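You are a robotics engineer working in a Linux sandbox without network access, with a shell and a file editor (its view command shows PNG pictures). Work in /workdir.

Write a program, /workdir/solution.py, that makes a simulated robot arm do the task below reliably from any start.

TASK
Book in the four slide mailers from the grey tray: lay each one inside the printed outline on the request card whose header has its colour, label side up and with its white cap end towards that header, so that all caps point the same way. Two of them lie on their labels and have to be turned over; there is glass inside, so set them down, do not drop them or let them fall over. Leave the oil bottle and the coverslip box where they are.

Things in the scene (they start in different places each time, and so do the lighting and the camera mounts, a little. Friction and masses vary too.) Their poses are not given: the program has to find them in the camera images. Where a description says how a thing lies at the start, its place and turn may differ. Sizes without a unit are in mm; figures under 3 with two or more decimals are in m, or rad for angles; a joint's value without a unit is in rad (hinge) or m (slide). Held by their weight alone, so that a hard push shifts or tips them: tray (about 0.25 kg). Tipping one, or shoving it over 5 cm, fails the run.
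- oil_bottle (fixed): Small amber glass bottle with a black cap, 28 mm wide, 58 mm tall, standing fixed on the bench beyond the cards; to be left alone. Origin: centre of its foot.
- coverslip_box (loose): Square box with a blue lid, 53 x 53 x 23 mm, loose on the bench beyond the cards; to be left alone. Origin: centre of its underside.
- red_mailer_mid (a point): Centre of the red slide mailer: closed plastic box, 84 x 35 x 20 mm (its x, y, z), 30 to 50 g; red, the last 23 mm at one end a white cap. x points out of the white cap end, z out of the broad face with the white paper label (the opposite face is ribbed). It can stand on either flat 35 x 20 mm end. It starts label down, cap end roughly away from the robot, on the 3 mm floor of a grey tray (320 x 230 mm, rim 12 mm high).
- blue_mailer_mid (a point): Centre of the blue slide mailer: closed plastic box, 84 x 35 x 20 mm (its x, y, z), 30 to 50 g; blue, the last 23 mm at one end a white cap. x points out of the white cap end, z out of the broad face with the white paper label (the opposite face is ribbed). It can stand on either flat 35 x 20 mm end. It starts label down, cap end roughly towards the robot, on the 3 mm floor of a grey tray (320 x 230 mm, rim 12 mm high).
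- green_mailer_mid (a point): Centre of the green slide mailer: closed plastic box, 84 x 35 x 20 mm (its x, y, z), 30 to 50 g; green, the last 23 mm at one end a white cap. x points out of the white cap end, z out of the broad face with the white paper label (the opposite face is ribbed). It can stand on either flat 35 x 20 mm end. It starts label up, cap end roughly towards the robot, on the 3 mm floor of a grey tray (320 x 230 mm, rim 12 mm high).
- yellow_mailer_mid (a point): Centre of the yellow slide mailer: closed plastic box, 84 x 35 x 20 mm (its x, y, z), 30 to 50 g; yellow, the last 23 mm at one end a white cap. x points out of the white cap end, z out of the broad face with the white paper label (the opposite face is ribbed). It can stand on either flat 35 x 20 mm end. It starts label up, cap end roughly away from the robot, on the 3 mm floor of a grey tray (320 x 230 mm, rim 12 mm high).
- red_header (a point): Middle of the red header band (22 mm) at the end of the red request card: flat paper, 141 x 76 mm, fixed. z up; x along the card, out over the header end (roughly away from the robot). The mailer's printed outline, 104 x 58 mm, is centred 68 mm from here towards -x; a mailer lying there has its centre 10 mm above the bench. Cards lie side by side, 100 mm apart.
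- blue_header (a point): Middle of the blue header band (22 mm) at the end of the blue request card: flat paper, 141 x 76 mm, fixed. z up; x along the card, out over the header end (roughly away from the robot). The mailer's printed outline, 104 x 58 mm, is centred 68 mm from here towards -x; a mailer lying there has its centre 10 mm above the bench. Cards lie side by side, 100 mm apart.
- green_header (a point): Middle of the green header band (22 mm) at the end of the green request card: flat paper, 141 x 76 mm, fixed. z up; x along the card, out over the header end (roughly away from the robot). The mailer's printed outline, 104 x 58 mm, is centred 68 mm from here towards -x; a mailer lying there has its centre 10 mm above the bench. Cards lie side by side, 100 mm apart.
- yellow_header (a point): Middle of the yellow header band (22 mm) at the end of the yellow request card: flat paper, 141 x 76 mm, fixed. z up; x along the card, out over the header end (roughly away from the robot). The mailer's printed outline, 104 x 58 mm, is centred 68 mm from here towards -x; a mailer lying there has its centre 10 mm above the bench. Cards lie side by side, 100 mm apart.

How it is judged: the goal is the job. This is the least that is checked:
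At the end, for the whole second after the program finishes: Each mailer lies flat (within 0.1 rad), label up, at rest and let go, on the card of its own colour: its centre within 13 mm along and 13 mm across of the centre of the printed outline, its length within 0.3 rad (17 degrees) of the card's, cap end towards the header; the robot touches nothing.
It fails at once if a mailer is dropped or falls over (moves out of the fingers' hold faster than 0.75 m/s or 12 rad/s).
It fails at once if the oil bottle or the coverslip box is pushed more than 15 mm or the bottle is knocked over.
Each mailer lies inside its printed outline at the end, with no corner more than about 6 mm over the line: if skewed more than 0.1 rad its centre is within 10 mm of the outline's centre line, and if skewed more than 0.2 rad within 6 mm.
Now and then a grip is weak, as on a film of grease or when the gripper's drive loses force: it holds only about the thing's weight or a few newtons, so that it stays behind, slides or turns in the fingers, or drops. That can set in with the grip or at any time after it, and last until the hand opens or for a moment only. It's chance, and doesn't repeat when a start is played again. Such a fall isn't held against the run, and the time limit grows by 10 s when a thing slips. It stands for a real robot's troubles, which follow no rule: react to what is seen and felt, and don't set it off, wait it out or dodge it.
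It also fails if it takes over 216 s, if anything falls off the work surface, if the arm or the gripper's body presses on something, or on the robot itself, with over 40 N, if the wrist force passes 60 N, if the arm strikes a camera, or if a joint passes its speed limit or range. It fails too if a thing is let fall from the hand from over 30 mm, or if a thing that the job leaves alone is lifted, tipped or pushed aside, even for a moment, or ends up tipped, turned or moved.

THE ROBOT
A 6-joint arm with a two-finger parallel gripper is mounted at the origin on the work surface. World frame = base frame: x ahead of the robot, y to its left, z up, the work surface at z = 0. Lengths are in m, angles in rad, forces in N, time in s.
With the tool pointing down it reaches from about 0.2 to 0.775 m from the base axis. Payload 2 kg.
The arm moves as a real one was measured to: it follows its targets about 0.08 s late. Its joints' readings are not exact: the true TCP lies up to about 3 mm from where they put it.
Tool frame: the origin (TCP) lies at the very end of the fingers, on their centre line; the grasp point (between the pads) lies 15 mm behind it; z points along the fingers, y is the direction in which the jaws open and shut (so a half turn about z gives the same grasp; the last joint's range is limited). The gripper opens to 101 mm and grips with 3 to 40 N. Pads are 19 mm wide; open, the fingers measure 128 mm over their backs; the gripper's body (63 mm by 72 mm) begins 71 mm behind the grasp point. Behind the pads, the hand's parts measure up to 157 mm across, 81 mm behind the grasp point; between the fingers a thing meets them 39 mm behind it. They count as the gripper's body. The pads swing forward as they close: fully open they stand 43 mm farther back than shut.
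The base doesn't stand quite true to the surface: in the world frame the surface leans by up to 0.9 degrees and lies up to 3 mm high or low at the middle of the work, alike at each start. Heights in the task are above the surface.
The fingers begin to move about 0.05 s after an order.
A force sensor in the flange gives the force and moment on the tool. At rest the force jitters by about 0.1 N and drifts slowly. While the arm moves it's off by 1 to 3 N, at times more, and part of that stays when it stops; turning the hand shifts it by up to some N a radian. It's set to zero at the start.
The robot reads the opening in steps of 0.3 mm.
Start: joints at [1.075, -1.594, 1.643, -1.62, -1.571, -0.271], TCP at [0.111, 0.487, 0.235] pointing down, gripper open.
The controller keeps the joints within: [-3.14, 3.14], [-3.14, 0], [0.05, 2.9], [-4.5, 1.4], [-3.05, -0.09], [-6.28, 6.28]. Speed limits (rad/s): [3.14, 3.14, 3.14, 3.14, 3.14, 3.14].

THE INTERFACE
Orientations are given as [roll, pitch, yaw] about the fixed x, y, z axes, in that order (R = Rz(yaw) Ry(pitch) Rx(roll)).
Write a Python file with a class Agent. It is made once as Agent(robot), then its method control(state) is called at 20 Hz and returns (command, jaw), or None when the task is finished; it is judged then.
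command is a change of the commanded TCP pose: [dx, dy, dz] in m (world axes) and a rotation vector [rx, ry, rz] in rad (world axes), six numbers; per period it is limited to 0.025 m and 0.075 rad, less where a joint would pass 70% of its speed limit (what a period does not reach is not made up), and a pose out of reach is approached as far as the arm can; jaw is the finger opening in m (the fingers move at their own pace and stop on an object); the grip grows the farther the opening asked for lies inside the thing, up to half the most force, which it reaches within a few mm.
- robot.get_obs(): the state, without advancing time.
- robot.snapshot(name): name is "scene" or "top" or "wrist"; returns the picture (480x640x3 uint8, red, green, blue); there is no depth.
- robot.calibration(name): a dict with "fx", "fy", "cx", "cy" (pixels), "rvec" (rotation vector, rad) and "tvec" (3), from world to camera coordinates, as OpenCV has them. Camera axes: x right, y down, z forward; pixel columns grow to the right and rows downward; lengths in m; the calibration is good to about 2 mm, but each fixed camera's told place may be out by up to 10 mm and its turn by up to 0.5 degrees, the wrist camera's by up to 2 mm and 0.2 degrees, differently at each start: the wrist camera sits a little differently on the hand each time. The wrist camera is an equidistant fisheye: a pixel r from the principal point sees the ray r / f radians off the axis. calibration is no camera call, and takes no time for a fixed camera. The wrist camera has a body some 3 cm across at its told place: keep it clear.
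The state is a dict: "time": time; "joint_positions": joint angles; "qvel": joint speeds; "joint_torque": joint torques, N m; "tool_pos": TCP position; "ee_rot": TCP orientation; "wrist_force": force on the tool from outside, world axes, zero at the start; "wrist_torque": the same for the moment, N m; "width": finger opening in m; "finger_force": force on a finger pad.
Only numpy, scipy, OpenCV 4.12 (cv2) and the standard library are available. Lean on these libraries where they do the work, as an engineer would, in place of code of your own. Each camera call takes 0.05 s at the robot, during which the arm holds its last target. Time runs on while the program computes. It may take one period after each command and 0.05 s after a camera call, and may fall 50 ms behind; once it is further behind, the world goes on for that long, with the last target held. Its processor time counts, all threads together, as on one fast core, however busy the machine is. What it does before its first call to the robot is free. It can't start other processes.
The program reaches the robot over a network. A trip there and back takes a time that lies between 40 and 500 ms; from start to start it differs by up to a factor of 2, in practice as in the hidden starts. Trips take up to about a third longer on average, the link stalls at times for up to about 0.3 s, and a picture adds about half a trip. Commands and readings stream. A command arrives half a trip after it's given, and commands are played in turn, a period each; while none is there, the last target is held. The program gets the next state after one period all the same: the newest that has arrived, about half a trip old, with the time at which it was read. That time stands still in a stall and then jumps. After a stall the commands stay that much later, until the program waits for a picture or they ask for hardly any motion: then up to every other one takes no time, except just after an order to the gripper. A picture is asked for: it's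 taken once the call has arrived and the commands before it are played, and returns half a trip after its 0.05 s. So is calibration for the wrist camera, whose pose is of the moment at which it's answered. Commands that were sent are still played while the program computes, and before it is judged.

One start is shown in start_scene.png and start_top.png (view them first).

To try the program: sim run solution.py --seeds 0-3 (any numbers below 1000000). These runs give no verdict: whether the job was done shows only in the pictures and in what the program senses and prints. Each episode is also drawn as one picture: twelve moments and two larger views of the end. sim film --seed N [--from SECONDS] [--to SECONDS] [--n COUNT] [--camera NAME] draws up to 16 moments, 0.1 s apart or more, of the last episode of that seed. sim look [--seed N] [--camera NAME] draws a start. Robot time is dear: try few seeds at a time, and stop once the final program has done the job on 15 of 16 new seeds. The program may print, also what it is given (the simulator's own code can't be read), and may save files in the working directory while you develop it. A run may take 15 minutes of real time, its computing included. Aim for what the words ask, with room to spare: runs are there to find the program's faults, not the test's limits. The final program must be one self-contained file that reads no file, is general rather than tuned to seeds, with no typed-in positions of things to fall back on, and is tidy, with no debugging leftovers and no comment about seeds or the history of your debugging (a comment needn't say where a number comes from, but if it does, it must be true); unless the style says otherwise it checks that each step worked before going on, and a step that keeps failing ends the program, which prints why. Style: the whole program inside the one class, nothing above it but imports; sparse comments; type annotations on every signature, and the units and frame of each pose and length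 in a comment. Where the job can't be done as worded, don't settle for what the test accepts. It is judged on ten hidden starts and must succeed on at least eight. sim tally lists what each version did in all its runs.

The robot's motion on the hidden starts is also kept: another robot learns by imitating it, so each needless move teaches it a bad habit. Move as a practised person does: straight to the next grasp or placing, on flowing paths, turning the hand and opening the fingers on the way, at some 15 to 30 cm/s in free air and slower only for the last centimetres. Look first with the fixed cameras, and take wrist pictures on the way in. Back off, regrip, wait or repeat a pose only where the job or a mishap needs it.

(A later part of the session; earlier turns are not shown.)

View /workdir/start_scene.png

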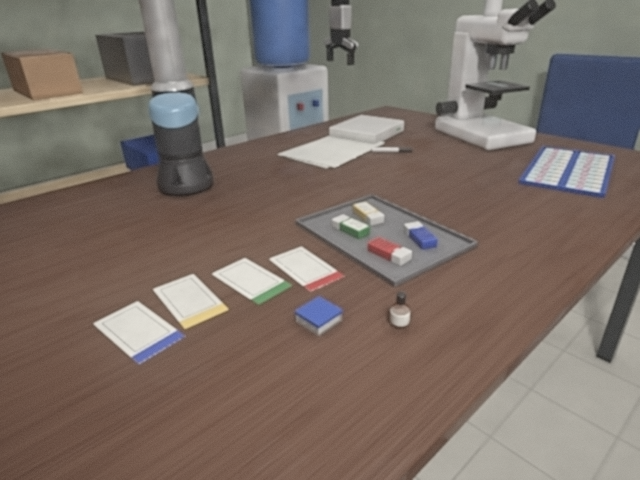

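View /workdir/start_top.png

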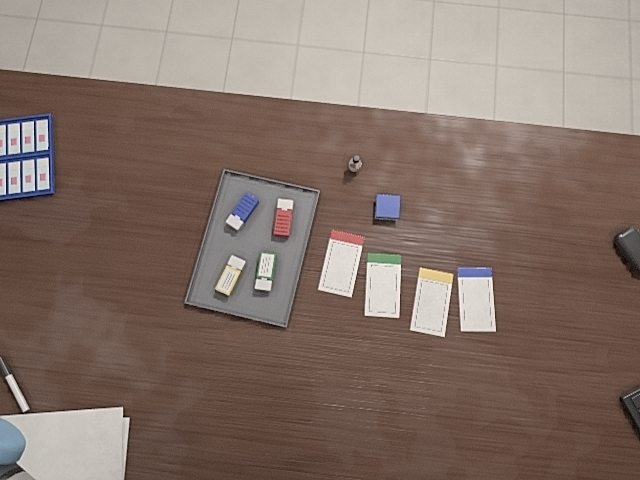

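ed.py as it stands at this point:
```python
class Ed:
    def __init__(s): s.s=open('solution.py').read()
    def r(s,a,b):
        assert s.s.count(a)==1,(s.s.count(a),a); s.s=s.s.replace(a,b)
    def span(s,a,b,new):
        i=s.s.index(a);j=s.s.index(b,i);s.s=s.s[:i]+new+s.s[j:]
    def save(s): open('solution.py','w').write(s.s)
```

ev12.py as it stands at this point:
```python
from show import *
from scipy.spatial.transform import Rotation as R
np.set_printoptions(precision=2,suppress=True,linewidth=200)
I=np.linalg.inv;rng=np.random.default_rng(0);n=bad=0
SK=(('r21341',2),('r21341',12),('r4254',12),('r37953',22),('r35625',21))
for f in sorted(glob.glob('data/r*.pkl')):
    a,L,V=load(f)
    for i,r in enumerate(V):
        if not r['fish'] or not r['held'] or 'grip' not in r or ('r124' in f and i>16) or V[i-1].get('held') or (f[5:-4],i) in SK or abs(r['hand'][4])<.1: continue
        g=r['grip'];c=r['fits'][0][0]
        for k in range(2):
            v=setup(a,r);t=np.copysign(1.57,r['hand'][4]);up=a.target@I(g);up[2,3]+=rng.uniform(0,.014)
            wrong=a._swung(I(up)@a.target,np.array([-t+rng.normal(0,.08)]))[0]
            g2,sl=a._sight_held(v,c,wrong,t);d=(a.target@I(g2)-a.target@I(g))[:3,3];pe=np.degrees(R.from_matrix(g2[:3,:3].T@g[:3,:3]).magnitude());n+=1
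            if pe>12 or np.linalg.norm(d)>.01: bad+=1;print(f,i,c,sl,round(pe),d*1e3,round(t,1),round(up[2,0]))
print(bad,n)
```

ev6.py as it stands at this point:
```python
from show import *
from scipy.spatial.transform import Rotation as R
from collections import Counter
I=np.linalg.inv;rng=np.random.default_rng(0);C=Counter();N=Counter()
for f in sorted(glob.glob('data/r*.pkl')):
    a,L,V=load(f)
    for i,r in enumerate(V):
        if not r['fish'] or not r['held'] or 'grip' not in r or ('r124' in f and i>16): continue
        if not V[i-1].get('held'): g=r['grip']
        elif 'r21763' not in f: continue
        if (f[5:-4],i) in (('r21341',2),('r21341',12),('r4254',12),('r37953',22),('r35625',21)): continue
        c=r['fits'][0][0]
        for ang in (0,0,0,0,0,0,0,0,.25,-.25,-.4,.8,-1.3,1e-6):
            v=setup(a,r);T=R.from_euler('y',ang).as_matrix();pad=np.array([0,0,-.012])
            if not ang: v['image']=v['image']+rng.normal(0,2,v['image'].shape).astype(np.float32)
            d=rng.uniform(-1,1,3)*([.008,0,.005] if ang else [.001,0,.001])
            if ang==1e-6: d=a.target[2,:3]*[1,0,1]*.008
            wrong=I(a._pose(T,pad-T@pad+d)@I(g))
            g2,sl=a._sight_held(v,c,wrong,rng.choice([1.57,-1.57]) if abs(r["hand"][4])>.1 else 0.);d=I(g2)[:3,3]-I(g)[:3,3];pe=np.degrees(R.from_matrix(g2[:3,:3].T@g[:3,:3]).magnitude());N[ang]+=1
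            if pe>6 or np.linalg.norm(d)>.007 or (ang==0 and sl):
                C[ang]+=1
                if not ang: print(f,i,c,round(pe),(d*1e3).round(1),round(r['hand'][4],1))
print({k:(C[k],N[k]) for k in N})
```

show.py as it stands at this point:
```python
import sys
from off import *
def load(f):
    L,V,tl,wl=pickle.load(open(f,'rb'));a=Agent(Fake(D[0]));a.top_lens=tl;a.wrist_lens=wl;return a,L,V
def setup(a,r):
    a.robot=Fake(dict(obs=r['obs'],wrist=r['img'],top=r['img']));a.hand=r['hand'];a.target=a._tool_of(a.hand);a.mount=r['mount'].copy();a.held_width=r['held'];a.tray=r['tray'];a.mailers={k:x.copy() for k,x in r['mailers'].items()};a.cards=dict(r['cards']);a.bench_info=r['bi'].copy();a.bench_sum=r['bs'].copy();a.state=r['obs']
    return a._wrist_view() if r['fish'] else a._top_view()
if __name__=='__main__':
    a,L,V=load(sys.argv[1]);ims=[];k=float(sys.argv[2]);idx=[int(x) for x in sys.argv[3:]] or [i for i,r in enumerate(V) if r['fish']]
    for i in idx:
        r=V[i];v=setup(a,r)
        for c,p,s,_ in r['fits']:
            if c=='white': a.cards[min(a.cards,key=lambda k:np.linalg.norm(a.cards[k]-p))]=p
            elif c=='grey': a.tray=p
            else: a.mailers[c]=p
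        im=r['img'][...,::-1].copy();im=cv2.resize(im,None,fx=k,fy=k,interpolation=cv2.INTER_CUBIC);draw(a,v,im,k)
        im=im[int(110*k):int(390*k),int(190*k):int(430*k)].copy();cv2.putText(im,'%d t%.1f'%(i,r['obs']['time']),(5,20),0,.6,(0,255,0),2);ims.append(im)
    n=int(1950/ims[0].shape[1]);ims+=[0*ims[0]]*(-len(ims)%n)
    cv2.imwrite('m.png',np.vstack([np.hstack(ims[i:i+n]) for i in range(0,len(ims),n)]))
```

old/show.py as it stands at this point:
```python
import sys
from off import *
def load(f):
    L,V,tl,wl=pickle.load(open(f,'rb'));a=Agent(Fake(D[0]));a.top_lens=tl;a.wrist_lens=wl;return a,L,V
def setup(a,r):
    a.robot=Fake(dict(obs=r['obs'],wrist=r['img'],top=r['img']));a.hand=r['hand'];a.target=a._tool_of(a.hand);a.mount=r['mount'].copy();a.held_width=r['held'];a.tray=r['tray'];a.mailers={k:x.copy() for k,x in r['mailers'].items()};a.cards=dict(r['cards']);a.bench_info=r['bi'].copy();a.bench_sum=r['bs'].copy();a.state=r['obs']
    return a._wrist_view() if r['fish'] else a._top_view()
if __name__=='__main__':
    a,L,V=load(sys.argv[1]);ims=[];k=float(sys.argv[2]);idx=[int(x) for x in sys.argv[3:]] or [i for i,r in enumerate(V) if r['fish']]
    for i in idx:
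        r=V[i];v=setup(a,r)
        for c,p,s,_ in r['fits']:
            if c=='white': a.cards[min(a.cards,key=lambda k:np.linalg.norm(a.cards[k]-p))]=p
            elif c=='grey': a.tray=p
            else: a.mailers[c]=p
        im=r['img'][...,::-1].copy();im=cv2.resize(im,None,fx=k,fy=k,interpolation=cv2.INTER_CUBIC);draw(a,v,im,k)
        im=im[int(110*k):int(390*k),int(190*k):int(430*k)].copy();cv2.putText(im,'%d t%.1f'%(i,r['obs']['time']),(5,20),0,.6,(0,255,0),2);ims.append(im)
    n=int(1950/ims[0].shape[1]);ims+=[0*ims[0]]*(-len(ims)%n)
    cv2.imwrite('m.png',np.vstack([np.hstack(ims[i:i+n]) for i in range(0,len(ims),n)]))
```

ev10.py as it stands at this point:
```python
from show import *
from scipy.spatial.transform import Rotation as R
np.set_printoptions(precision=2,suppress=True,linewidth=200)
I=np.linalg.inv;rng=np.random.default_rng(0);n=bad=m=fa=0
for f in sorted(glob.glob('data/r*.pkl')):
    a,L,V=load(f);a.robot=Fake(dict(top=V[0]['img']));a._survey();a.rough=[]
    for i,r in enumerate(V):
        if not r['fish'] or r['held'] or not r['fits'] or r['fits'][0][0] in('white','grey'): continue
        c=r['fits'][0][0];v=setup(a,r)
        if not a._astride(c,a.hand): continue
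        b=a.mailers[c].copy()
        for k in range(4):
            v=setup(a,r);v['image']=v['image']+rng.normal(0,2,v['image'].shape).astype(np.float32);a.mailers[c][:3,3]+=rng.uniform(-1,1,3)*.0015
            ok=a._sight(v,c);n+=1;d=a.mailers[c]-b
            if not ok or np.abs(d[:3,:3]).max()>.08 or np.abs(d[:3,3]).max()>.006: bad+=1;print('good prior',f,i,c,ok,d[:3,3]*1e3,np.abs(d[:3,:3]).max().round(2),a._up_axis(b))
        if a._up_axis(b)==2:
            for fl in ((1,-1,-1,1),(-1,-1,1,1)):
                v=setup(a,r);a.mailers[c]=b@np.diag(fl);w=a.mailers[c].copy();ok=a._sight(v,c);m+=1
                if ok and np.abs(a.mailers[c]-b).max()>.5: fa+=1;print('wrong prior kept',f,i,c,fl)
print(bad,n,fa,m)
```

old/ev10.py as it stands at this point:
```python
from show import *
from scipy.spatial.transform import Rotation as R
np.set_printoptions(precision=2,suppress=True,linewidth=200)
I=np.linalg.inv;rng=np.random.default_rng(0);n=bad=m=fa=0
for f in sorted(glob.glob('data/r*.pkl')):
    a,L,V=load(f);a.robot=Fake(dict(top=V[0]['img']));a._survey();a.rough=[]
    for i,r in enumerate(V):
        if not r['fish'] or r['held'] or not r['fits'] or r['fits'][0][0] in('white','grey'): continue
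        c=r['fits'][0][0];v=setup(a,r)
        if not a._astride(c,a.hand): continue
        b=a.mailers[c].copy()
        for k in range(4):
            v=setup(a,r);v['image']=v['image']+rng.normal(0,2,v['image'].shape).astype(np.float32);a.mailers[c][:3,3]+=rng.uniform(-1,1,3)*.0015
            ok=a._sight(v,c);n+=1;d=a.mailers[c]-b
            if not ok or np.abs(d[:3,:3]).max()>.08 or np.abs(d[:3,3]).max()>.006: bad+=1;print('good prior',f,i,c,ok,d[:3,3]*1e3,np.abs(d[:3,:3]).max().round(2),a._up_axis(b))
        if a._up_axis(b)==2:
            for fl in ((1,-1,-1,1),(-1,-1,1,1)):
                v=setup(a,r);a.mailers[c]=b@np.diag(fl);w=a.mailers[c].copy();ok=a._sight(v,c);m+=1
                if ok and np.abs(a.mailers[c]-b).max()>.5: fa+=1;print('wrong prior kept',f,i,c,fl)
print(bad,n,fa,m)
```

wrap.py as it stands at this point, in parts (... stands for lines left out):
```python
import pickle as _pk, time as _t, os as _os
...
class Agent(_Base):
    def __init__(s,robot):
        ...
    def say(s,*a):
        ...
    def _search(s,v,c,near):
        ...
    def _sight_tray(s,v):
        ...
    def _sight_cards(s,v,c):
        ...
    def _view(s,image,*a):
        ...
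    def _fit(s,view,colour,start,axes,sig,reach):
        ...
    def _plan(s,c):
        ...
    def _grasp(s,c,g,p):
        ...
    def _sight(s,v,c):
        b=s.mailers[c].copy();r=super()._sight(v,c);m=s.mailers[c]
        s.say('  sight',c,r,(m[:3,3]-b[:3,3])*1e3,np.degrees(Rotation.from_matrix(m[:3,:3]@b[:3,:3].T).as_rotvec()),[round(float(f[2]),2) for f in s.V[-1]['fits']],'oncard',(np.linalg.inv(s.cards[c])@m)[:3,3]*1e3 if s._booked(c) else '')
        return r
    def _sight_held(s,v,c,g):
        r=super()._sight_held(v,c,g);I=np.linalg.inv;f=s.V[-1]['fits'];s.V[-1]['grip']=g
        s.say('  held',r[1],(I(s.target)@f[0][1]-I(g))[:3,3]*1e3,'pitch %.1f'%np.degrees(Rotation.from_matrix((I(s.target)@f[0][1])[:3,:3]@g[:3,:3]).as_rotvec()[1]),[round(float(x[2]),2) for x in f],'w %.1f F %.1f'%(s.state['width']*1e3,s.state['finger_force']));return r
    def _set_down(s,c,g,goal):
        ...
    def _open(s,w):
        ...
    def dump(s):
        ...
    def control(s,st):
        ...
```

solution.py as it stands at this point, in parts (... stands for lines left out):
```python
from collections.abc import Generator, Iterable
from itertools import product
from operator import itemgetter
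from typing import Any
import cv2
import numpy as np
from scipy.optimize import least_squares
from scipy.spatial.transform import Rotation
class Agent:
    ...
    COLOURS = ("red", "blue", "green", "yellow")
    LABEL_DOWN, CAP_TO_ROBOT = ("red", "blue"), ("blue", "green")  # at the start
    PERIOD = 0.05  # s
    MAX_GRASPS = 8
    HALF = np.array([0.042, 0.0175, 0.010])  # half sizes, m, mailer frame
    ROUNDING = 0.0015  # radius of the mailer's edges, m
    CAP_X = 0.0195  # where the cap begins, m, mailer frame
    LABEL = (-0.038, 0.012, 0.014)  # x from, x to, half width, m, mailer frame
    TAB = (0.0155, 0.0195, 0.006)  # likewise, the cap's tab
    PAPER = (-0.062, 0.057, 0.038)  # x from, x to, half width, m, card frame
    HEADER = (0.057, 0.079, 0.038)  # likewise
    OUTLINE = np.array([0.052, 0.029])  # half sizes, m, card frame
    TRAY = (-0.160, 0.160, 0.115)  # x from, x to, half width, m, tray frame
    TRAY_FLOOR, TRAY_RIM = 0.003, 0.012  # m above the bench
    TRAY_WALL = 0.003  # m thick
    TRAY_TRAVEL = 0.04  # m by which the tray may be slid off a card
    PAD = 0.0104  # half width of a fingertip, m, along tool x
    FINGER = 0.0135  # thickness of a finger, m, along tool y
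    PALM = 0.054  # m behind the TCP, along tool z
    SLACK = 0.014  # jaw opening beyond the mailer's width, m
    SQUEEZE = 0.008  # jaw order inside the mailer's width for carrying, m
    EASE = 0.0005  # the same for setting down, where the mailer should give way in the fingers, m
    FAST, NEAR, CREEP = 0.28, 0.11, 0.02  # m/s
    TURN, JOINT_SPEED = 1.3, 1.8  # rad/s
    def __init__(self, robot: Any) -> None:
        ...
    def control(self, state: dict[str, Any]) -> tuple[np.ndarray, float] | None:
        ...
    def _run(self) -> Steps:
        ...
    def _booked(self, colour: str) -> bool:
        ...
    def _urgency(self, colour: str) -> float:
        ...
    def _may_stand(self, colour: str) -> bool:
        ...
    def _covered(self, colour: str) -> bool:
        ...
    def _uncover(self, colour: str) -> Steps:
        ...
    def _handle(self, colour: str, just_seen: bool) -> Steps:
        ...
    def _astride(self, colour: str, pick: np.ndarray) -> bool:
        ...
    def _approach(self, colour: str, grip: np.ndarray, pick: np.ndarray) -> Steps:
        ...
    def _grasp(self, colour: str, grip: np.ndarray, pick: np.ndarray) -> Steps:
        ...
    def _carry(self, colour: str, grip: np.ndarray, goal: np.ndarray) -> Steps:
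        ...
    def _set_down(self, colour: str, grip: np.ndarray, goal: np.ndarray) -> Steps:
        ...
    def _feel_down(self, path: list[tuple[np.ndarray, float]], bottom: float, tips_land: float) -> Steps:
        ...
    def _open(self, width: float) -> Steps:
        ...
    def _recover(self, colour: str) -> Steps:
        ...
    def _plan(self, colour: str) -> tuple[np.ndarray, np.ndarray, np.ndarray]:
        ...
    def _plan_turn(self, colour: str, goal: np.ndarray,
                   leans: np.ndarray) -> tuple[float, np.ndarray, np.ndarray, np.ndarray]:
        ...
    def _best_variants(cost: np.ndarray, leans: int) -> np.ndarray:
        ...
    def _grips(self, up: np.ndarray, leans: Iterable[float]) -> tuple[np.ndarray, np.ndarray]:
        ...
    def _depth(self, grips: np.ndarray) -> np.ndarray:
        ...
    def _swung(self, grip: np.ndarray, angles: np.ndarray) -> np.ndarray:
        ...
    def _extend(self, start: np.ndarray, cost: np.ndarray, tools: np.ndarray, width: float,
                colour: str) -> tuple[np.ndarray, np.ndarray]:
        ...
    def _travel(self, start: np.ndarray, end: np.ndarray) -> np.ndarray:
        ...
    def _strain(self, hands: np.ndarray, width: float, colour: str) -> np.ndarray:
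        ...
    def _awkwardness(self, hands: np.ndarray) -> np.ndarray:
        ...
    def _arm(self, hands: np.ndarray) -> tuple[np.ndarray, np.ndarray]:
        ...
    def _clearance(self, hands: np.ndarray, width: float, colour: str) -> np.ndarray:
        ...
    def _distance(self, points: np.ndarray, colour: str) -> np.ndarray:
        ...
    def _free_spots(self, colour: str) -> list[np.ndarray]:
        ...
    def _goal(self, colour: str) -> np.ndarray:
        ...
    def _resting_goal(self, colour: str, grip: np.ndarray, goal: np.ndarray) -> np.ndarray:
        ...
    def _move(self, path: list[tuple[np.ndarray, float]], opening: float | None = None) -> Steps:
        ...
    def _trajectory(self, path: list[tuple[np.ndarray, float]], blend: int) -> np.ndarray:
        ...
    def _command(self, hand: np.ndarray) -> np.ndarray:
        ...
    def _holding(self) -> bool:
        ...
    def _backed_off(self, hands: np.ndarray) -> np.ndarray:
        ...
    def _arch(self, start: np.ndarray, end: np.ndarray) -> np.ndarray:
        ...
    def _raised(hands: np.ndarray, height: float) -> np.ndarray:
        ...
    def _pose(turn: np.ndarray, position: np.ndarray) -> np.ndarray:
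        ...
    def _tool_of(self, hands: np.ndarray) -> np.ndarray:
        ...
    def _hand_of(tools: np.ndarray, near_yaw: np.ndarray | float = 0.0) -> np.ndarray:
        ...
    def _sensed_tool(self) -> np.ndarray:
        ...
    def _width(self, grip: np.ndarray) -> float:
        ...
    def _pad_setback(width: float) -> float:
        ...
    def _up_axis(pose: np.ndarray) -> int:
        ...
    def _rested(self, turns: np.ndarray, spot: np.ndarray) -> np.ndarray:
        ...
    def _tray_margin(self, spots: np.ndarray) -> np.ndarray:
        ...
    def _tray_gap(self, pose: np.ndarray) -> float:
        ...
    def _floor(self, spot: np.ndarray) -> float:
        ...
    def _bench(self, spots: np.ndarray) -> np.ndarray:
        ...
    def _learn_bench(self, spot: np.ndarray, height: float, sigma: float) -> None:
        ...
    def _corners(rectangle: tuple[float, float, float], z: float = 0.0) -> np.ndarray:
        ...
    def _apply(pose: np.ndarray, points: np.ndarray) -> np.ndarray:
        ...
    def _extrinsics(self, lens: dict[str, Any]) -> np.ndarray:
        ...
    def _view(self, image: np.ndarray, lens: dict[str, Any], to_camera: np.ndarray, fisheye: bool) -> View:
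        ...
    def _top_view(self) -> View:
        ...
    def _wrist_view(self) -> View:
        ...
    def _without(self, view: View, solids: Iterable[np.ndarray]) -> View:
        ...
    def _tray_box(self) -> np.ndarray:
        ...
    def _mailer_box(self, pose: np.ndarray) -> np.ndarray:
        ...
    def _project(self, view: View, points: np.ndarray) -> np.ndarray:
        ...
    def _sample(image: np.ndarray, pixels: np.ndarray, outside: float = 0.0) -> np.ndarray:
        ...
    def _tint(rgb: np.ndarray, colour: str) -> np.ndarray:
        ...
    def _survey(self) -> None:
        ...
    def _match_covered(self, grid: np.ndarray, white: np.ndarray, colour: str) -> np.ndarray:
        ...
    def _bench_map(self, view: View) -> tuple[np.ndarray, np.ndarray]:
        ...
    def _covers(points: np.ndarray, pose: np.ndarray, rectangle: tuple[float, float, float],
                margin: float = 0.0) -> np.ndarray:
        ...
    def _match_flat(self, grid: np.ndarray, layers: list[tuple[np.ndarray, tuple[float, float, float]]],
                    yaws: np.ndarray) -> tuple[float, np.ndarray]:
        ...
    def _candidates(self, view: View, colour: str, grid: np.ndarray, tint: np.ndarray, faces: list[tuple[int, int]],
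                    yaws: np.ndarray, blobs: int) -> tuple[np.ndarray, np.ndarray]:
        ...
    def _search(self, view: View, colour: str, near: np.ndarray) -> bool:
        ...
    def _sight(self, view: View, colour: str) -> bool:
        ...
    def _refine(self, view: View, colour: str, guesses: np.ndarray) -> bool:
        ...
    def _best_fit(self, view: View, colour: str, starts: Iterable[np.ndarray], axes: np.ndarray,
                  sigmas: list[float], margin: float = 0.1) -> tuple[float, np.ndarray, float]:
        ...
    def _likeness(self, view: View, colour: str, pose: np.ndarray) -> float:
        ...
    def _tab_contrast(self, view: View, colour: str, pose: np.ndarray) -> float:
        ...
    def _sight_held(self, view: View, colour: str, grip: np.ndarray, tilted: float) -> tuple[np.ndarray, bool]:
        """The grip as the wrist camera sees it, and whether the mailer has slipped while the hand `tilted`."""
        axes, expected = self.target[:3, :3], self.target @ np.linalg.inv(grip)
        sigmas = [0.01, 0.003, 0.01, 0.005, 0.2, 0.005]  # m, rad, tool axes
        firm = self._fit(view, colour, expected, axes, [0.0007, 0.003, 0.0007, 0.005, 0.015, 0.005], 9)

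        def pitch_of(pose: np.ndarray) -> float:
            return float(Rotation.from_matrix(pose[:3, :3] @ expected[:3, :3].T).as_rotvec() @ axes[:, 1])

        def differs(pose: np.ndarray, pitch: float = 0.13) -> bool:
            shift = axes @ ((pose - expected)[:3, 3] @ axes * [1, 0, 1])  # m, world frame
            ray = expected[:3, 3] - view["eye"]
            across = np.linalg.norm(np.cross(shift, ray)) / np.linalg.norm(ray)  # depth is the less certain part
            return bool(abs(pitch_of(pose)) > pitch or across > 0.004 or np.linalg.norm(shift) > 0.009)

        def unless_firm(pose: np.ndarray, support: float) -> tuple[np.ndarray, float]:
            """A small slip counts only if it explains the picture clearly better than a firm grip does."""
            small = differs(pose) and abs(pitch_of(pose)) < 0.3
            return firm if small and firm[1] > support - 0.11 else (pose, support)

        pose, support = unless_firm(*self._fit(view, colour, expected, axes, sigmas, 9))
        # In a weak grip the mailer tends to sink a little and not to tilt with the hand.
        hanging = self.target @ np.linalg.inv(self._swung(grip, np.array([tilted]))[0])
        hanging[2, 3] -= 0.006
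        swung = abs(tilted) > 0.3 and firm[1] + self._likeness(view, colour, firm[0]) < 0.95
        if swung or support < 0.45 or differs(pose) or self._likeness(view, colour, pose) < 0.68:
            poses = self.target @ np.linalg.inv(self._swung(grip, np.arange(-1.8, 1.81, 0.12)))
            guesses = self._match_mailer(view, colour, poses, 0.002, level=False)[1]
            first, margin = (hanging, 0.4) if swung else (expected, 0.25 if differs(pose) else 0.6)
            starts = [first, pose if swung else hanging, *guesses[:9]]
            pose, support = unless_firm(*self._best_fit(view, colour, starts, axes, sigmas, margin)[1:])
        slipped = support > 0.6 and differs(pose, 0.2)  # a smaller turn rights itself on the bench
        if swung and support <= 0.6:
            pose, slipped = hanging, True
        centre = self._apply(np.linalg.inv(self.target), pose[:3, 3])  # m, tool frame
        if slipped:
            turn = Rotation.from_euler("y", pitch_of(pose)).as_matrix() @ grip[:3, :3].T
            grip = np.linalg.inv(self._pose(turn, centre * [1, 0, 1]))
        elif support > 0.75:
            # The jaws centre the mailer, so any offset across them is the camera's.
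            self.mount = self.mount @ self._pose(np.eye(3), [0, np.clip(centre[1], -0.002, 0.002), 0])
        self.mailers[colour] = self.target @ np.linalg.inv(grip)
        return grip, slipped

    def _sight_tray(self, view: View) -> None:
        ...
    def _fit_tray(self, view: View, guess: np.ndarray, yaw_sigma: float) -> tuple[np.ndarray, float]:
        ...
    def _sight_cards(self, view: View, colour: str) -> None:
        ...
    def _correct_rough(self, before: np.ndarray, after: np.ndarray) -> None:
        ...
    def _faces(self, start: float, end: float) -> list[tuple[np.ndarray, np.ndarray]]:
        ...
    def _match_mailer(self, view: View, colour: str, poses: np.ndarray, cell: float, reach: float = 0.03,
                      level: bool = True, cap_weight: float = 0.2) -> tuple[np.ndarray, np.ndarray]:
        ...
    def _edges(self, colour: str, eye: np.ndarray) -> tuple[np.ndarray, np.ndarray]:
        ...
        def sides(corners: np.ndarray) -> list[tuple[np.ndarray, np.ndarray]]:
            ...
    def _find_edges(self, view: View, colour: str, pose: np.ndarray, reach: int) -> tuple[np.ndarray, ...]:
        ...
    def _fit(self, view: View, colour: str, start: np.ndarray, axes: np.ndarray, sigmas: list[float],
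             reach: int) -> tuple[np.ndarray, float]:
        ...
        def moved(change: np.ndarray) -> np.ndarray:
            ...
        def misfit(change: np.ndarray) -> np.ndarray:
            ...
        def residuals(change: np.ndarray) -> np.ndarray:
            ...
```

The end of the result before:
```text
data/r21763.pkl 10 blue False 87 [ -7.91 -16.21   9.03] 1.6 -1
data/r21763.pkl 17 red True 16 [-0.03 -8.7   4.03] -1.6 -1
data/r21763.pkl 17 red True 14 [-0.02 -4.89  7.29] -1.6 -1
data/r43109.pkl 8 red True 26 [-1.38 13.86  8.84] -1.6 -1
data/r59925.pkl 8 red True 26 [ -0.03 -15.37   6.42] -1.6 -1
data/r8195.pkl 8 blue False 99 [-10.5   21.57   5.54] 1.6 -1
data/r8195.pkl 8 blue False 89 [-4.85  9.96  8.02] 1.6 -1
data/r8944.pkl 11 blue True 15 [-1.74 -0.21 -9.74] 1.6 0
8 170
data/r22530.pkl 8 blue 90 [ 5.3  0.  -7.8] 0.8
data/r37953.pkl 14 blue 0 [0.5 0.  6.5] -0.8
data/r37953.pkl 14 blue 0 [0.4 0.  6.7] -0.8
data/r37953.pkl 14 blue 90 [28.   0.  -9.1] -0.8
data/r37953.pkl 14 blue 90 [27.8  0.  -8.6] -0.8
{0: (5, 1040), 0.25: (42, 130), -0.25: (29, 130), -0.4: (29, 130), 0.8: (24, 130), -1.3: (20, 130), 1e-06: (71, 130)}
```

```bash
cd /workdir && python - <<'EOF'
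from ed import Ed
e=Ed()
e.r("""        swung = abs(tilted) > 0.3 and firm[1]""","""        upright = abs(tilted) > 0.3 and abs(hanging[2, 0]) > 0.9  # then it may show nothing but its white cap
        swung = upright and firm[1]""")
e.r("0.25 if differs(pose) else 0.6)","0.25 if upright or differs(pose) else 0.6)")
e.save()
EOF
python ev12.py; python ev6.py; awk 'length>120' solution.py
```

```text
data/r21763.pkl 10 blue False 87 [ -7.91 -16.21   9.03] 1.6 -1
data/r21763.pkl 17 red True 16 [-0.03 -8.7   4.03] -1.6 -1
data/r21763.pkl 17 red True 14 [-0.02 -4.89  7.29] -1.6 -1
data/r43109.pkl 8 red True 26 [-1.38 13.86  8.84] -1.6 -1
data/r59925.pkl 8 red True 26 [ -0.03 -15.37   6.42] -1.6 -1
data/r8195.pkl 8 blue False 99 [-10.5   21.57   5.54] 1.6 -1
data/r8195.pkl 8 blue False 89 [-4.85  9.96  8.02] 1.6 -1
data/r8944.pkl 11 blue True 1 [-12.77  -1.52   5.11] 1.6 0
data/r8944.pkl 11 blue True 15 [-1.74 -0.21 -9.74] 1.6 0
9 170
data/r37953.pkl 14 blue 0 [0.5 0.  6.5] -0.8
data/r37953.pkl 14 blue 0 [0.4 0.  6.7] -0.8
data/r37953.pkl 14 blue 0 [0.5 0.  6.8] -0.8
data/r37953.pkl 14 blue 0 [0.3 0.  6.8] -0.8
{0: (4, 1040), 0.25: (43, 130), -0.25: (31, 130), -0.4: (30, 130), 0.8: (24, 130), -1.3: (19, 130), 1e-06: (71, 130)}
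```

```bash
cd /workdir && sed -i 's/self._likeness(view, colour, firm\[0\]) < 0.95/self._likeness(view, colour, firm[0]) < 1.25/' solution.py && python ev12.py && python ev6.py | tail -7; sed -i 's/def _sight_held(s,v,c,g):/def _sight_held(s,v,c,g,t):/; s/super()._sight_held(v,c,g);/super()._sight_held(v,c,g,t);/' wrap.py; cat > t6.py <<'EOF'
_B2=Agent
class Agent(_B2):
    fake=None
    def _grasp(s,c,g,p):
        s.did=getattr(s,'did',set())
        if s._up_axis(s.mailers[c])==0 and c not in s.did:
            s.did.add(c);q=p.copy();q[4]-=np.copysign(np.pi/2,p[4]);q[:3]+=.012*(s._tool_of(q)[:3,2]-s._tool_of(p)[:3,2]);q[2]+=.008
            s.fake=q[4]-p[4];over=(s.hand+q)/2;over[2]=max(s.hand[2],q[2])+.014
            yield from s._move([(over,s.FAST),(q,s.FAST)]);s.say('STAGED hanging, cap up',s.mailers[c][2,0])
            r=yield from super()._grasp(c,g,q);s.mailers[c]=s.target@np.linalg.inv(g);return r
        return (yield from super()._grasp(c,g,p))
    def _sight_held(s,v,c,g,t):
        if s.fake is not None: t,s.fake=s.fake,None
        r=super()._sight_held(v,c,g,t);s.say('   up',s.mailers[c][2,:3].round(2).tolist(),s.mailers[c][:3,3]*1e3);return r
EOF
sh dev.sh 152-153 t6.py | grep -v "cards\|tray"
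```

```text
data/r21763.pkl 17 red True 16 [-0.03 -8.7   4.03] -1.6 -1
data/r21763.pkl 17 red True 14 [-0.02 -4.89  7.29] -1.6 -1
data/r59925.pkl 8 red True 26 [ -0.03 -15.37   6.42] -1.6 -1
data/r8944.pkl 11 blue True 1 [-12.77  -1.52   5.11] 1.6 0
data/r8944.pkl 11 blue True 15 [-1.74 -0.21 -9.74] 1.6 0
5 170
data/r37953.pkl 14 blue 0 [0.5 0.  6.5] -0.8
data/r37953.pkl 14 blue 0 [0.4 0.  6.7] -0.8
data/r37953.pkl 14 blue 0 [0.5 0.  6.8] -0.8
data/r37953.pkl 14 blue 0 [0.3 0.  6.8] -0.8
{0: (4, 1040), 0.25: (43, 130), -0.25: (31, 130), -0.4: (30, 130), 0.8: (24, 130), -1.3: (18, 130), 1e-06: (70, 130)}
seed 152: ran (71.06 s, 1.48 s of it while the program computed)
  peaks (forces smoothed over 0.04 s; joint_speed as a share of its limit): {'wrist_N': 18.14, 'joint_speed': 0.59}
  printed:
    /workdir/data/r15989.pkl
    3.2   sight green True [23.8  0.7 -0.8] [ 0.1 -0.1 -0.1] [0.99] oncard 
    3.2 grasp green [475. 290.   4.  32.  -0.] -> [488. -54.  10.] [174.   0.] 0.00s
    7.7   held False [-0.2  2.1  0.3] pitch 0.2 [0.92, 0.94] w 34.4 F 19.5
    7.7    up [0.0, 0.0, 1.0] [488.5 -53.5  57.6]
    9.4   sight green True [ 1.  -0.1 -0.6] [ 0.  -0.1 -0.2] [0.93] oncard [ 1.  -0.  10.3]
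    9.4   down dz 0.5 peak 7.6 t 1.2 ff 7.1 bench [-0.7  0.1 -0.2]
    11.8   sight yellow True [-0.5  2.1 -0.4] [ 0.  -0.   3.5] [0.97] oncard 
    11.8 grasp yellow [622. 309.   5. 200.   0.] -> [ 481. -248.    9.] [175.   0.] 0.01s
    16.2   held False [0.5 0.1 0.4] pitch -0.1 [0.92, 0.92] w 34.4 F 20.2
    16.2    up [0.0, 0.0, 1.0] [ 481.1 -247.8   57.3]
    18.0   sight yellow True [-0.  -0.3 -0.6] [ 0.   0.1 -0.1] [0.86] oncard [-0.  -0.3  9.9]
    18.0   down dz 0.0 peak 3.0 t 1.3 ff 7.3 bench [-0.6  1.2 -0.7]
    21.2   sight red True [ 9.   6.9 -3.5] [-0.2  0.4 -1.6] [0.99] oncard 
    21.2 grasp red [502. 221.  10.  38.  46.] -> [ 488. -153.   41.] [124. -44.] 0.03s
    25.3   held False [-0.1 -0.1 -0. ] pitch 0.7 [0.5, 0.5, 0.5, 0.5, 0.8, 0.75, 0.57, 0.58, 0.55, 0.5, 0.63, 0.4, 0.43] w 34.4 F 18.4
    25.3    up [1.0, 0.0, 0.0] [ 488.  -153.4   77.4]
    26.7   down dz 2.5 peak 14.1 t 1.1 ff 7.2 bench [-0.7  1.5 -2.4]
    28.8   sight red True [-0.6  0.4 -3.6] [ 0.2 -0.2 -0.2] [0.91] oncard 
    30.5 STAGED hanging, cap up 0.999988572761677
    30.5 grasp red [ 487. -152.   29.  123.   44.] -> [ 489. -152.   10.] [183. -46.] 0.01s
    33.0   held True [-0.8  4.3 -0.5] pitch 0.2 [0.29, 0.26, 0.5, 0.34, 0.52, 0.5, 0.51, 0.44, 0.5, 0.5, 0.5, 0.5, 0.5] w 34.6 F 18.9
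    33.0    up [1.0, 0.0, 0.0] [ 497.6 -152.    61.3]
    The red mailer has shifted in the fingers
    34.2   held False [-0.4 -0.  -0.3] pitch 0.6 [0.32, 0.41, 0.41, 0.5, 0.56, 0.5, 0.5, 0.35, 0.5, 0.35, 0.5, 0.0, 0.3] w 34.6 F 18.9
    34.2    up [1.0, 0.0, -0.0] [ 488.  -156.4   77.6]
    36.2   down dz -1.2 peak 11.1 t 1.6 ff 9.8 bench [-0.8  1.6 -2.2]
    38.1   sight red True [-0.6  0.9 -3.8] [-0.2 -0.  -0.2] [0.91] oncard 
    38.1 grasp red [ 485. -156.   27.  183.   32.] -> [ 488. -155.    9.] [184. -58.] 0.01s
    41.2   held False [ 0.7 -0.1  0.1] pitch 0.3 [0.93, 0.9] w 34.1 F 20.0
    41.2    up [-0.0, 0.0, 1.0] [ 488.1 -155.3   57.4]
    42.8   sight red True [-0.4  0.1  1.6] [-0.  0. -0.] [0.97] oncard [-0.4  0.1 13.8]
    42.8   down dz 1.5 peak 14.9 t 1.1 ff 6.9 bench [-0.8  1.6 -2.1]
    46.1   sight blue True [0.2 3.  0.1] [ 0.1 -0.2 -0.6] [0.87] oncard 
    46.1 grasp blue [574. 396.  14.  39. -46.] -> [ 388. -104.   41.] [58. 44.] 0.03s
    50.4   held False [-0.3 -0.1 -0.2] pitch 0.3 [0.9, 0.95] w 34.1 F 20.6
    50.4    up [1.0, 0.0, 0.0] [ 387.6 -104.3   77.2]
    52.5   down dz -3.7 peak 13.2 t 2.0 ff 6.5 bench [-0.9  6.4 -1.6]
    54.8   sight blue True [-0.1  0.2  1.1] [-0.  -0.1  0.1] [0.76] oncard 
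    56.4 STAGED hanging, cap up 0.9999995972946878
    56.4 grasp blue [ 389. -101.   36.   58.  -65.] -> [ 518. -354.   10.] [-2. 25.] 0.01s
    58.9   held True [1.8 2.9 0.3] pitch -0.9 [0.28, 0.54, 0.92] w 34.6 F 18.6
    58.9    up [1.0, 0.0, -0.01] [ 523.8 -353.9   53.5]
    The blue mailer has shifted in the fingers
    59.8   held False [-0.   0.5 -0. ] pitch -0.2 [0.92, 0.92] w 34.6 F 18.6
    59.8    up [1.0, 0.0, 0.0] [ 517.6 -353.6   77.8]
    61.5   down dz -2.2 peak 17.5 t 1.7 ff 9.7 bench [-0.9  5.9 -1.2]
    63.6   sight blue True [0.4 0.9 1.5] [-0.1  0.2 -0. ] [0.84] oncard 
    63.6 grasp blue [ 521. -353.   38.   -2.  -65.] -> [ 525. -354.   10.] [-2. 25.] 0.01s
    66.4   held False [-0.2 -0.2 -0.1] pitch -0.6 [0.58, 0.61] w 34.1 F 22.1
    66.4    up [-0.0, 0.0, 1.0] [ 524.8 -354.2   57.7]
    68.5   sight blue True [ 1.   0.2 -1.2] [-0.   0.5 -0.3] [0.72] oncard [1.  0.2 7.8]
    68.5   down dz -2.0 peak 9.8 t 1.7 ff 7.2 bench [-0.9  5.5 -1. ]
    All four mailers are booked in
seed 153: ran (71.7 s, 1.2 s of it while the program computed)
  peaks (forces smoothed over 0.04 s; joint_speed as a share of its limit): {'wrist_N': 15.13, 'joint_speed': 0.58}
  printed:
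    /workdir/data/r42577.pkl
    3.2   sight yellow True [-3.9 -7.3 -1.4] [-0.  -0.1  1.2] [0.99] oncard 
    3.2 grasp yellow [530. 227.   4. 157.   0.] -> [ 488. -240.   11.] [178.   0.] 0.01s
    7.2   held False [0.8 1.7 0.6] pitch -0.3 [0.98, 0.94] w 34.4 F 19.6
    7.2    up [0.0, 0.0, 1.0] [ 488.5 -240.1   58.7]
    8.9   sight yellow True [-0.4 -0.2 -1.2] [ 0.  -0.2 -0. ] [0.97] oncard [-0.4 -0.2  9.2]
    8.9   down dz -0.5 peak 15.0 t 1.4 ff 7.3 bench [-0.5  0.5 -1. ]
    11.7   sight green True [ 0.2  0.4 -0.2] [-0.1 -0.4  1.7] [0.98] oncard 
    11.7 grasp green [650. 217.   5. 174.   0.] -> [ 561. -353.   10.] [-6.  0.] 0.00s
    16.4   held False [ 0.4 -0.1  0.3] pitch -0.7 [0.91, 0.92] w 34.4 F 20.0
    16.4    up [0.0, 0.0, 1.0] [ 560.8 -352.7   57.9]
    17.8   sight green True [ 0.6 -0.3 -0.5] [-0.   0.2  0.3] [0.92] oncard [ 0.6 -0.2  9.7]
    17.8   down dz 0.8 peak 9.1 t 1.1 ff 7.2 bench [-0.4  1.4 -1.2]
    20.6   sight blue True [-1.8  2.8 -4.1] [-0.2 -0.2 -1.2] [0.98] oncard 
    20.6 grasp blue [516. 126.  10.  -9.  46.] -> [525. 125.  44.] [ 63. -44.] 0.03s
    24.4   held False [0.5 0.1 0.1] pitch 0.5 [0.5, 0.5] w 34.4 F 18.4
    24.4    up [-1.0, 0.0, 0.0] [524.9 125.   79.8]
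    25.8   down dz -1.5 peak 16.0 t 1.4 ff 7.5 bench [-1.1  2.9 -3.4]
    28.0   sight blue True [ 1.3 -0.6 -1.8] [-0.1 -0.2  0.2] [0.89] oncard 
    29.6 STAGED hanging, cap up -0.9999882598691272
    29.6 grasp blue [525. 123.  35.  63.  58.] -> [537. -46.   9.] [  3. -32.] 0.00s
    31.8   held True [ 0.7 -0.4  0.4] pitch -0.0 [0.57, 0.56, 0.5, 0.56, 0.62, 0.56, 0.5, 0.62, 0.57, 0.5, 0.61, 0.59, 0.48] w 34.6 F 19.3
    31.8    up [-1.0, 0.0, 0.0] [528.7 -46.7  60. ]
    The blue mailer has shifted in the fingers
    32.9   held False [ 0.5 -0.   0.4] pitch -0.6 [0.5, 0.5] w 34.6 F 19.3
    32.9    up [-1.0, 0.0, -0.0] [540.5 -53.1  77.2]
    34.4   down dz 0.8 peak 0.7 t 1.5 ff 9.9 bench [-1.   2.9 -3.3]
    37.8   sight blue True [-4.9  0.   0.6] [-0.1 -0.3 -0.1] [0.71, 0.69] oncard 
    37.8 grasp blue [ 535.  -53.   46. -178.  -51.] -> [536. -52.   9.] [-177.   39.] 0.00s
    41.5   held False [ 0.1 -0.1 -0.1] pitch -0.4 [0.87, 0.87] w 34.4 F 18.6
    41.5    up [-0.0, 0.0, 1.0] [535.8 -52.5  57.4]
    43.9   sight blue True [-0.3 -0.2 -3.5] [-0.  -0.3 -0.4] [0.94] oncard [-0.3 -0.2  8. ]
    43.9   down dz -4.2 peak 8.8 t 2.0 ff 7.5 bench [-1.3  3.1 -3.4]
    45.7   sight red True [-1.9  0.5 -4.6] [-0.1 -0.8 -0.3] [0.98] oncard 
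    45.7 grasp red [ 652.  129.    9. -180.   47.] -> [ 515. -149.   41.] [-121.  -44.] 0.03s
    49.6   held False [-0.2  0.2  0.2] pitch -0.1 [0.72, 0.81] w 34.4 F 21.5
    49.6    up [-1.0, 0.0, 0.0] [ 515.2 -149.3   77.2]
    50.8   down dz 0.7 peak 9.5 t 1.1 ff 7.9 bench [-1.3 -0.3 -4.4]
    52.9   sight red True [ 0.1  1.  -3.3] [-0.1 -0.3 -0. ] [0.93] oncard 
    54.6 STAGED hanging, cap up -0.99998745343766
    54.6 grasp red [ 516. -147.   31. -121.   58.] -> [ 517. -153.    9.] [ -1. -32.] 0.00s
    57.6   held True [1.  1.6 0.5] pitch 0.0 [0.53, 0.56, 0.5, 0.51, 0.61, 0.5, 0.6, 0.56, 0.51, 0.5, 0.59, 0.45, 0.45] w 34.6 F 18.5
    57.6    up [-1.0, 0.0, 0.0] [ 509.  -152.8   60.1]
    The red mailer has shifted in the fingers
    58.6   held False [0.6 0.  0.3] pitch -0.7 [0.5, 0.5] w 34.6 F 18.5
    58.6    up [-1.0, 0.0, -0.0] [ 521.1 -149.2   77.3]
    60.1   down dz 0.7 peak 1.0 t 1.4 ff 10.5 bench [-1.4 -0.1 -4.3]
    63.6   sight red True [-4.2  0.7  1.7] [ 0.1 -0.3 -1.2] [0.7, 0.63] oncard 
    63.6 grasp red [ 516. -149.   35. -182.  -51.] -> [ 516. -150.    9.] [-181.   39.] 0.00s
    67.3   held False [ 0.  -0.1  0.1] pitch -0.3 [0.87, 0.87] w 34.4 F 19.6
    67.3    up [-0.0, 0.0, 1.0] [ 516.2 -150.    57.4]
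    69.3   sight red True [ 0.4 -0.3 -3.3] [-0.  -0.4 -0.2] [0.9] oncard [ 0.4 -0.3  8.6]
    69.3   down dz -3.5 peak 10.1 t 1.8 ff 7.5 bench [-1.5  0.4 -4. ]
    All four mailers are booked in
seed 152 drawn, picture: /workdir/pics/film_77_152.png
seed 153 drawn, picture: /workdir/pics/film_77_153.png
2 run
```

```bash
cd /workdir && sh dev.sh 148-149 | grep -v "cards\|tray\|grasp\|down"
```

```text
seed 148: ran (49.29 s, 1.6 s of it while the program computed)
  peaks (forces smoothed over 0.04 s; joint_speed as a share of its limit): {'wrist_N': 13.89, 'joint_speed': 0.58}
  printed:
    /workdir/data/r14999.pkl
    3.5   sight green True [ 6.9  2.9 -1.4] [ 0.1 -0.1  0.4] [0.9] oncard 
    8.0   held False [-0.2  1.   0.1] pitch 0.1 [0.74, 0.78] w 34.4 F 19.6
    9.7   sight green True [ 1.1 -0.2 -0.3] [-0.  -0.1 -0. ] [0.97] oncard [ 1.1 -0.1 10.1]
    11.3   sight yellow True [-4.  -1.8 -1. ] [ 0.  -0.1  3. ] [0.94] oncard 
    14.6   held False [ 0.8 -0.1  0.5] pitch -0.3 [0.98, 0.98] w 34.4 F 20.2
    16.3   sight yellow True [-0.5 -0.  -0.7] [ 0.  -0.1  0.3] [0.88] oncard [-0.5 -0.1  9.8]
    18.6   sight red True [ 6.9  0.3 -5.6] [ 0.1 -0.7  0.5] [0.98] oncard 
    22.4   held False [-0.2 -0.  -0.2] pitch 0.2 [0.92, 0.92] w 34.4 F 21.4
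    25.4   sight red True [ 0.9 -1.1 -0.5] [ 0.  -0.2  0.1] [0.97] oncard 
    28.8   held False [0.7 0.1 0.4] pitch -0.4 [0.93, 0.92, 0.92, 0.6, 0.92, 0.92, 0.91, 0.92, 0.92, 0.91, 0.92, 0.15, 0.91] w 34.1 F 19.5
    30.5   sight red True [ 1.4 -0.4  0.9] [-0.  -0.  -0.3] [0.86] oncard [ 1.4 -0.4 11.1]
    33.2   sight blue True [ 1.8  1.3 -5.4] [-0.1  0.6 -2.6] [0.98] oncard 
    37.1   held False [0.1 0.1 0.2] pitch 0.3 [0.57, 0.57] w 34.4 F 18.4
    40.3   sight blue True [ 0.5 -1.1 -1.9] [-0.1 -0.  -0.4] [0.95] oncard 
    43.3   held False [0.6 0.1 0.5] pitch -0.0 [0.88, 0.74] w 34.1 F 18.4
    44.6   sight blue False [0. 0. 0.] [0. 0. 0.] [0.45, 0.4, 0.62, 0.62, 0.4] oncard [ 0.  -0.  10.6]
    The blue mailer does not lie where it was put; looking for it
    46.5   search blue True True [ 526.4 -246.4   10.1] up [-0.0, 0.0, 1.0]
    46.5   sight red True [-1.5  0.3 -0.5] [-0.2  0.2  0.4] [0.98, 0.85, 0.68, 0.65, 0.47] oncard [-0.1 -0.1 10.6]
    46.5   sight yellow True [ 5.4 -1.8  1.7] [ 0.1  0.1 -1.4] [0.98, 0.85, 0.68, 0.65, 0.47, 0.91, 0.91, 0.38, 0.82] oncard [ 5.  -1.3 11.5]
    All four mailers are booked in
seed 149: ran (57.07 s, 0.81 s of it while the program computed)
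  peaks (forces smoothed over 0.04 s; joint_speed as a share of its limit): {'wrist_N': 14.36, 'joint_speed': 0.58}
  printed:
    /workdir/data/r27075.pkl
    3.6   sight green True [ 9.3 -0.4 -0.9] [ 0.  -0.1 -2.9] [0.88] oncard 
    8.7   held False [-0.   0.6  0.3] pitch -0.2 [0.82, 0.83] w 34.4 F 18.5
    10.2   sight green True [ 0.4 -0.2  0.1] [ 0.  -0.1  0.2] [0.94] oncard [ 0.3 -0.2 10.7]
    13.2   sight yellow True [-1.8  3.1 -1.2] [-0.  -0.2  3.9] [0.97] oncard 
    17.4   held False [ 0.3 -0.1  0.3] pitch -0.5 [0.98, 0.98] w 34.4 F 19.8
    19.4   sight yellow True [ 0.1 -0.3 -1.4] [ 0.  -0.1  0.1] [0.95] oncard [ 0.  -0.3  8.8]
    22.2   sight blue True [1.7 1.4 0.5] [ 0.   0.1 -3. ] [0.55, 0.65, 0.7, 0.35] oncard 
    29.1   held False [0.  0.1 0.3] pitch -0.3 [0.95, 0.95] w 34.1 F 18.4
    33.0   sight blue True [ 1.8 -0.2  0.2] [-0.2 -0.2  0.2] [0.99] oncard 
    35.8   held False [-0.   0.1 -0.1] pitch -0.5 [0.93, 0.96] w 34.6 F 7.4
    38.1   sight blue True [-0.6 -0.  -2.9] [-0.  -0.2 -0.2] [0.97] oncard [-0.6 -0.   8.3]
    40.8   sight red True [-0.7 -3.   0.7] [-0.1  0.4 -0.1] [0.99] oncard 
    45.1   held False [-0.5  0.1 -0.1] pitch -0.2 [0.95, 0.9] w 34.1 F 18.5
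    49.2   sight red True [0.1 0.5 0.4] [ 0.1 -0.3 -0.4] [0.81] oncard 
    52.3   held False [-0.2  0.2 -0.2] pitch -1.4 [0.79, 0.82] w 34.1 F 21.7
    54.4   sight red True [ 0.6  0.2 -1.6] [-0.   0.8 -0.3] [0.65] oncard [0.6 0.1 8.4]
    All four mailers are booked in
seed 148 drawn, picture: /workdir/pics/film_79_148.png
seed 149 drawn, picture: /workdir/pics/film_79_149.png
2 run
```

```bash
cd /workdir && cat > ev13.py <<'EOF'
from show import *
np.set_printoptions(precision=2,suppress=True,linewidth=200)
ims=[]
for f,t in (('r14999',44.6),('r27075',22.2),('r27075',54.4),('r16072',52.9)):
    a,L,V=load(f'data/{f}.pkl');r=min([r for r in V if r['fish']],key=lambda r:abs(r['obs']['time']-t));c=r['fits'][0][0];v=setup(a,r);e=r['fits'][0][3]
    q=r['fits'][0][1];print(f,t,[round(x[2],2) for x in r['fits']],'like',a._likeness(v,c,q),a._likeness(v,c,e),a._tab_contrast(v,c,q),(q-e)[:3,3]*1e3)
    k=4;im=cv2.resize(r['img'][...,::-1],None,fx=k,fy=k,interpolation=cv2.INTER_CUBIC);raw=im.copy()
    pts,n,found,clear,kinds,_=a._find_edges(v,c,q,3)
    for P,F,cl in zip(a._project(v,a._apply(q,pts)),found,clear):
        cv2.circle(im,tuple(((P+.5)*k).astype(int)),1,(0,255,255),-1);cv2.circle(im,tuple(((F+.5)*k).astype(int)),2,(0,255,0) if cl else (0,0,255),-1)
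    ims.append(im[190*k:350*k,260*k:370*k])
cv2.imwrite('m.png',np.hstack(ims))
EOF
python ev13.py
```

View /workdir/m.png

```text
r14999 44.6 [0.45, 0.4, 0.62, 0.62, 0.4] like 0.872535228729248 0.7455171942710876 0.5 [ 2.21 -0.47  0.1 ]
r27075 22.2 [0.55, 0.65, 0.7, 0.35] like 0.9809026122093201 0.9684209227561951 0.5 [ 1.47 -0.6   1.41]
r27075 54.4 [0.65] like 0.775627076625824 0.5367730259895325 0.5 [ 0.61  0.19 -1.61]
r16072 52.9 [0.65, 0.65, 0.3, 0.76, 0.56] like 0.8655153512954712 0.7412958741188049 0.5 [ 2.2  -0.28  0.95]
```

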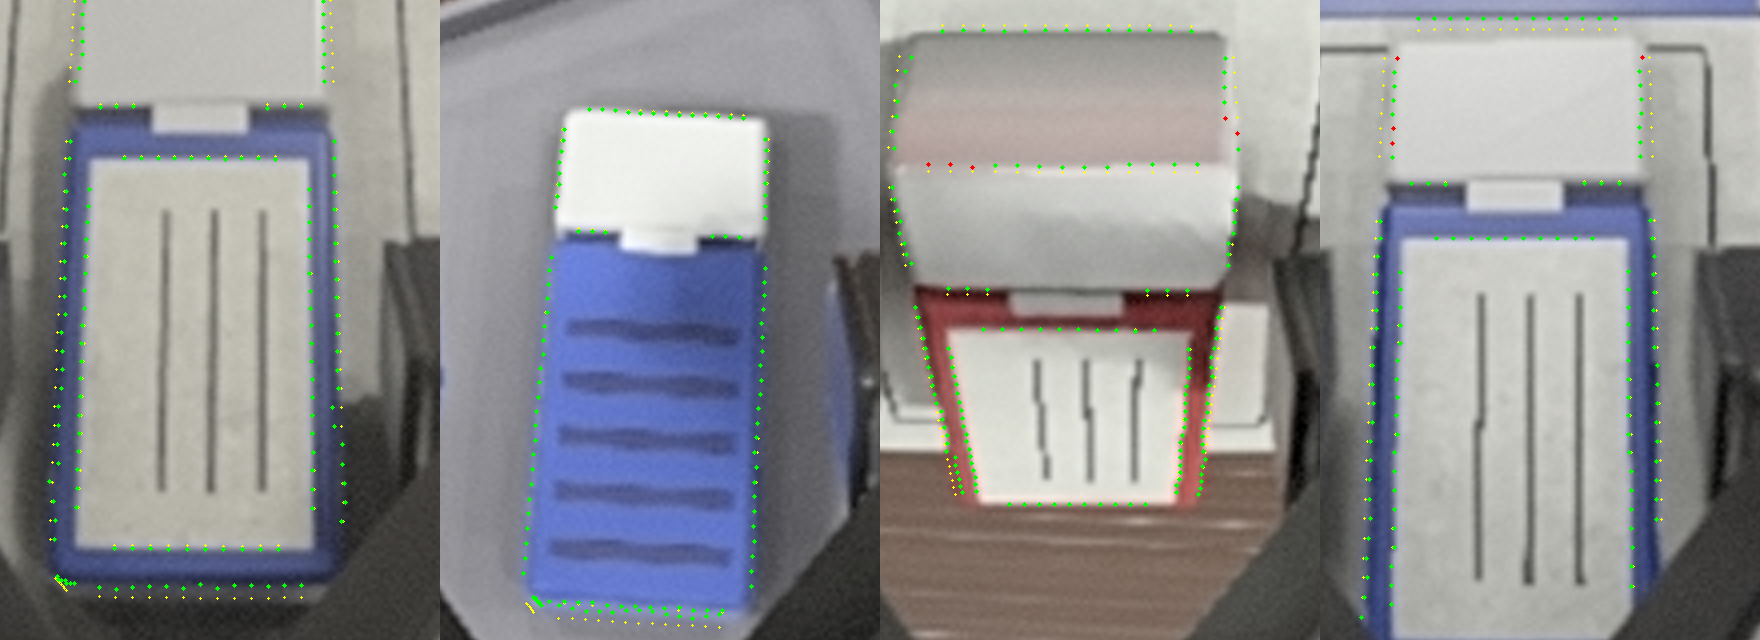

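```bash
cd /workdir && cat > ev14.py <<'EOF'
from show import *
I=np.linalg.inv;n=bad=db=0
for f in sorted(glob.glob('data/r*.pkl')):
    a,L,V=load(f);a.robot=Fake(dict(top=V[0]['img']));a._survey();a.rough=[]
    for i,r in enumerate(V[:-2]):
        if not r['fish'] or r['held'] or not r['fits'] or r['fits'][0][0] in('white','grey') or not V[i+1].get('held'): continue
        c=r['fits'][0][0];v=setup(a,r)
        if a._astride(c,a.hand): continue
        p=V[i+1]['mailers'][c];a.doubtful.clear();ok=a._sight(v,c);n+=1
        if not ok or np.abs(a.mailers[c]-p).max()>.06 or a.doubtful: print(f,i,c,ok,a.doubtful,np.abs(a.mailers[c]-p).max().round(3))
print(n)
a=Agent(Fake(D[0]));a._survey();g=a._grips(np.eye(3)[2],[.7])[0][0];a.target=a._tool_of(np.array([.5,0,.06,1,.3]))
for k in (-1.2,-.4,.1,.9):
    grip=a._swung(g,np.array([k]))[0];pitch=np.arcsin((a.target@I(grip))[2,0]);err=(pitch-np.pi/2*np.round(pitch/(np.pi/2)))*np.array([1,-1]);o=a._swung(grip,err)
    print(pitch,(a.target@I(o[np.argmax(np.abs((a.target@I(o))[:,2,:3]).max(1))]))[2,:3])
EOF
python ev14.py; python - <<'EOF'
from ed import Ed
e=Ed()
e.r("(support > 0.47 and self._likeness","(support > 0.35 and self._likeness")
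e.r("""        axis = self._up_axis(pose)
        if support < 0.55:
""","""        if 0.4 < support < 0.7 and self._likeness(view, colour, pose) > 0.94:
            support = 0.7  # an edge seen at a grazing angle may not show
        axis = self._up_axis(pose)
        if support < 0.55:
""")
e.save()
EOF
echo AFTER; python ev14.py | head -n -4; python ev10.py > o.txt; tail -1 o.txt; grep good o.txt; python ev9.py | tail -10
```

```text
data/r21341.pkl 15 green True {'green'} 0.0
data/r27075.pkl 7 blue True {'blue'} 0.0
data/r37953.pkl 8 green True {'green'} 0.0
data/r4254.pkl 11 yellow True {'yellow'} 0.168
data/r49386.pkl 12 blue True {'blue'} 0.004
115
0.9415926535897933 [ 1.  0. -0.]
1.3999999999999997 [ 1.  0. -0.]
0.8999999999999997 [ 1.  0. -0.]
0.09999999999999983 [-0.  0.  1.]
AFTER
data/r37953.pkl 8 green True {'green'} 0.0
data/r4254.pkl 11 yellow True {'yellow'} 0.168
115
0 608 103 202
r8195 ('blue', -0.05, 0) True [ 0.09  0.98 -2.96] [1. 1. 1.] 1.13
r8195 ('blue', -0.05, 0.11) True [ 0.6   1.06 -3.28] [1. 1. 1.] 1.17
r8195 ('red', -0.05, 0) True [-1.17  1.67 -1.69] [1. 1. 1.] 0.85
r8195 ('red', -0.16, 0) False [0. 0. 0.] [1. 1. 1.] 0.01
r8195 ('red', -0.05, 0.11) False [0. 0. 0.] [1. 1. 1.] 1.14
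r8195 ('red', -0.05, -0.11) True [-1.2   0.   -1.39] [1. 1. 1.] 1.05
r16072 ('blue', -0.05, 0) True [-2.5   1.56 -1.77] [1. 1. 1.] 0.74
r16072 ('blue', -0.16, 0) True [-0.94  0.41 -1.02] [1. 1. 1.] 0.75
r16072 ('blue', -0.05, 0.11) True [-0.74  0.65 -1.91] [1. 1. 1.] 1.17
r16072 ('blue', -0.05, -0.11) True [-1.27 -0.24 -0.55] [1. 1. 1.] 1.06
```

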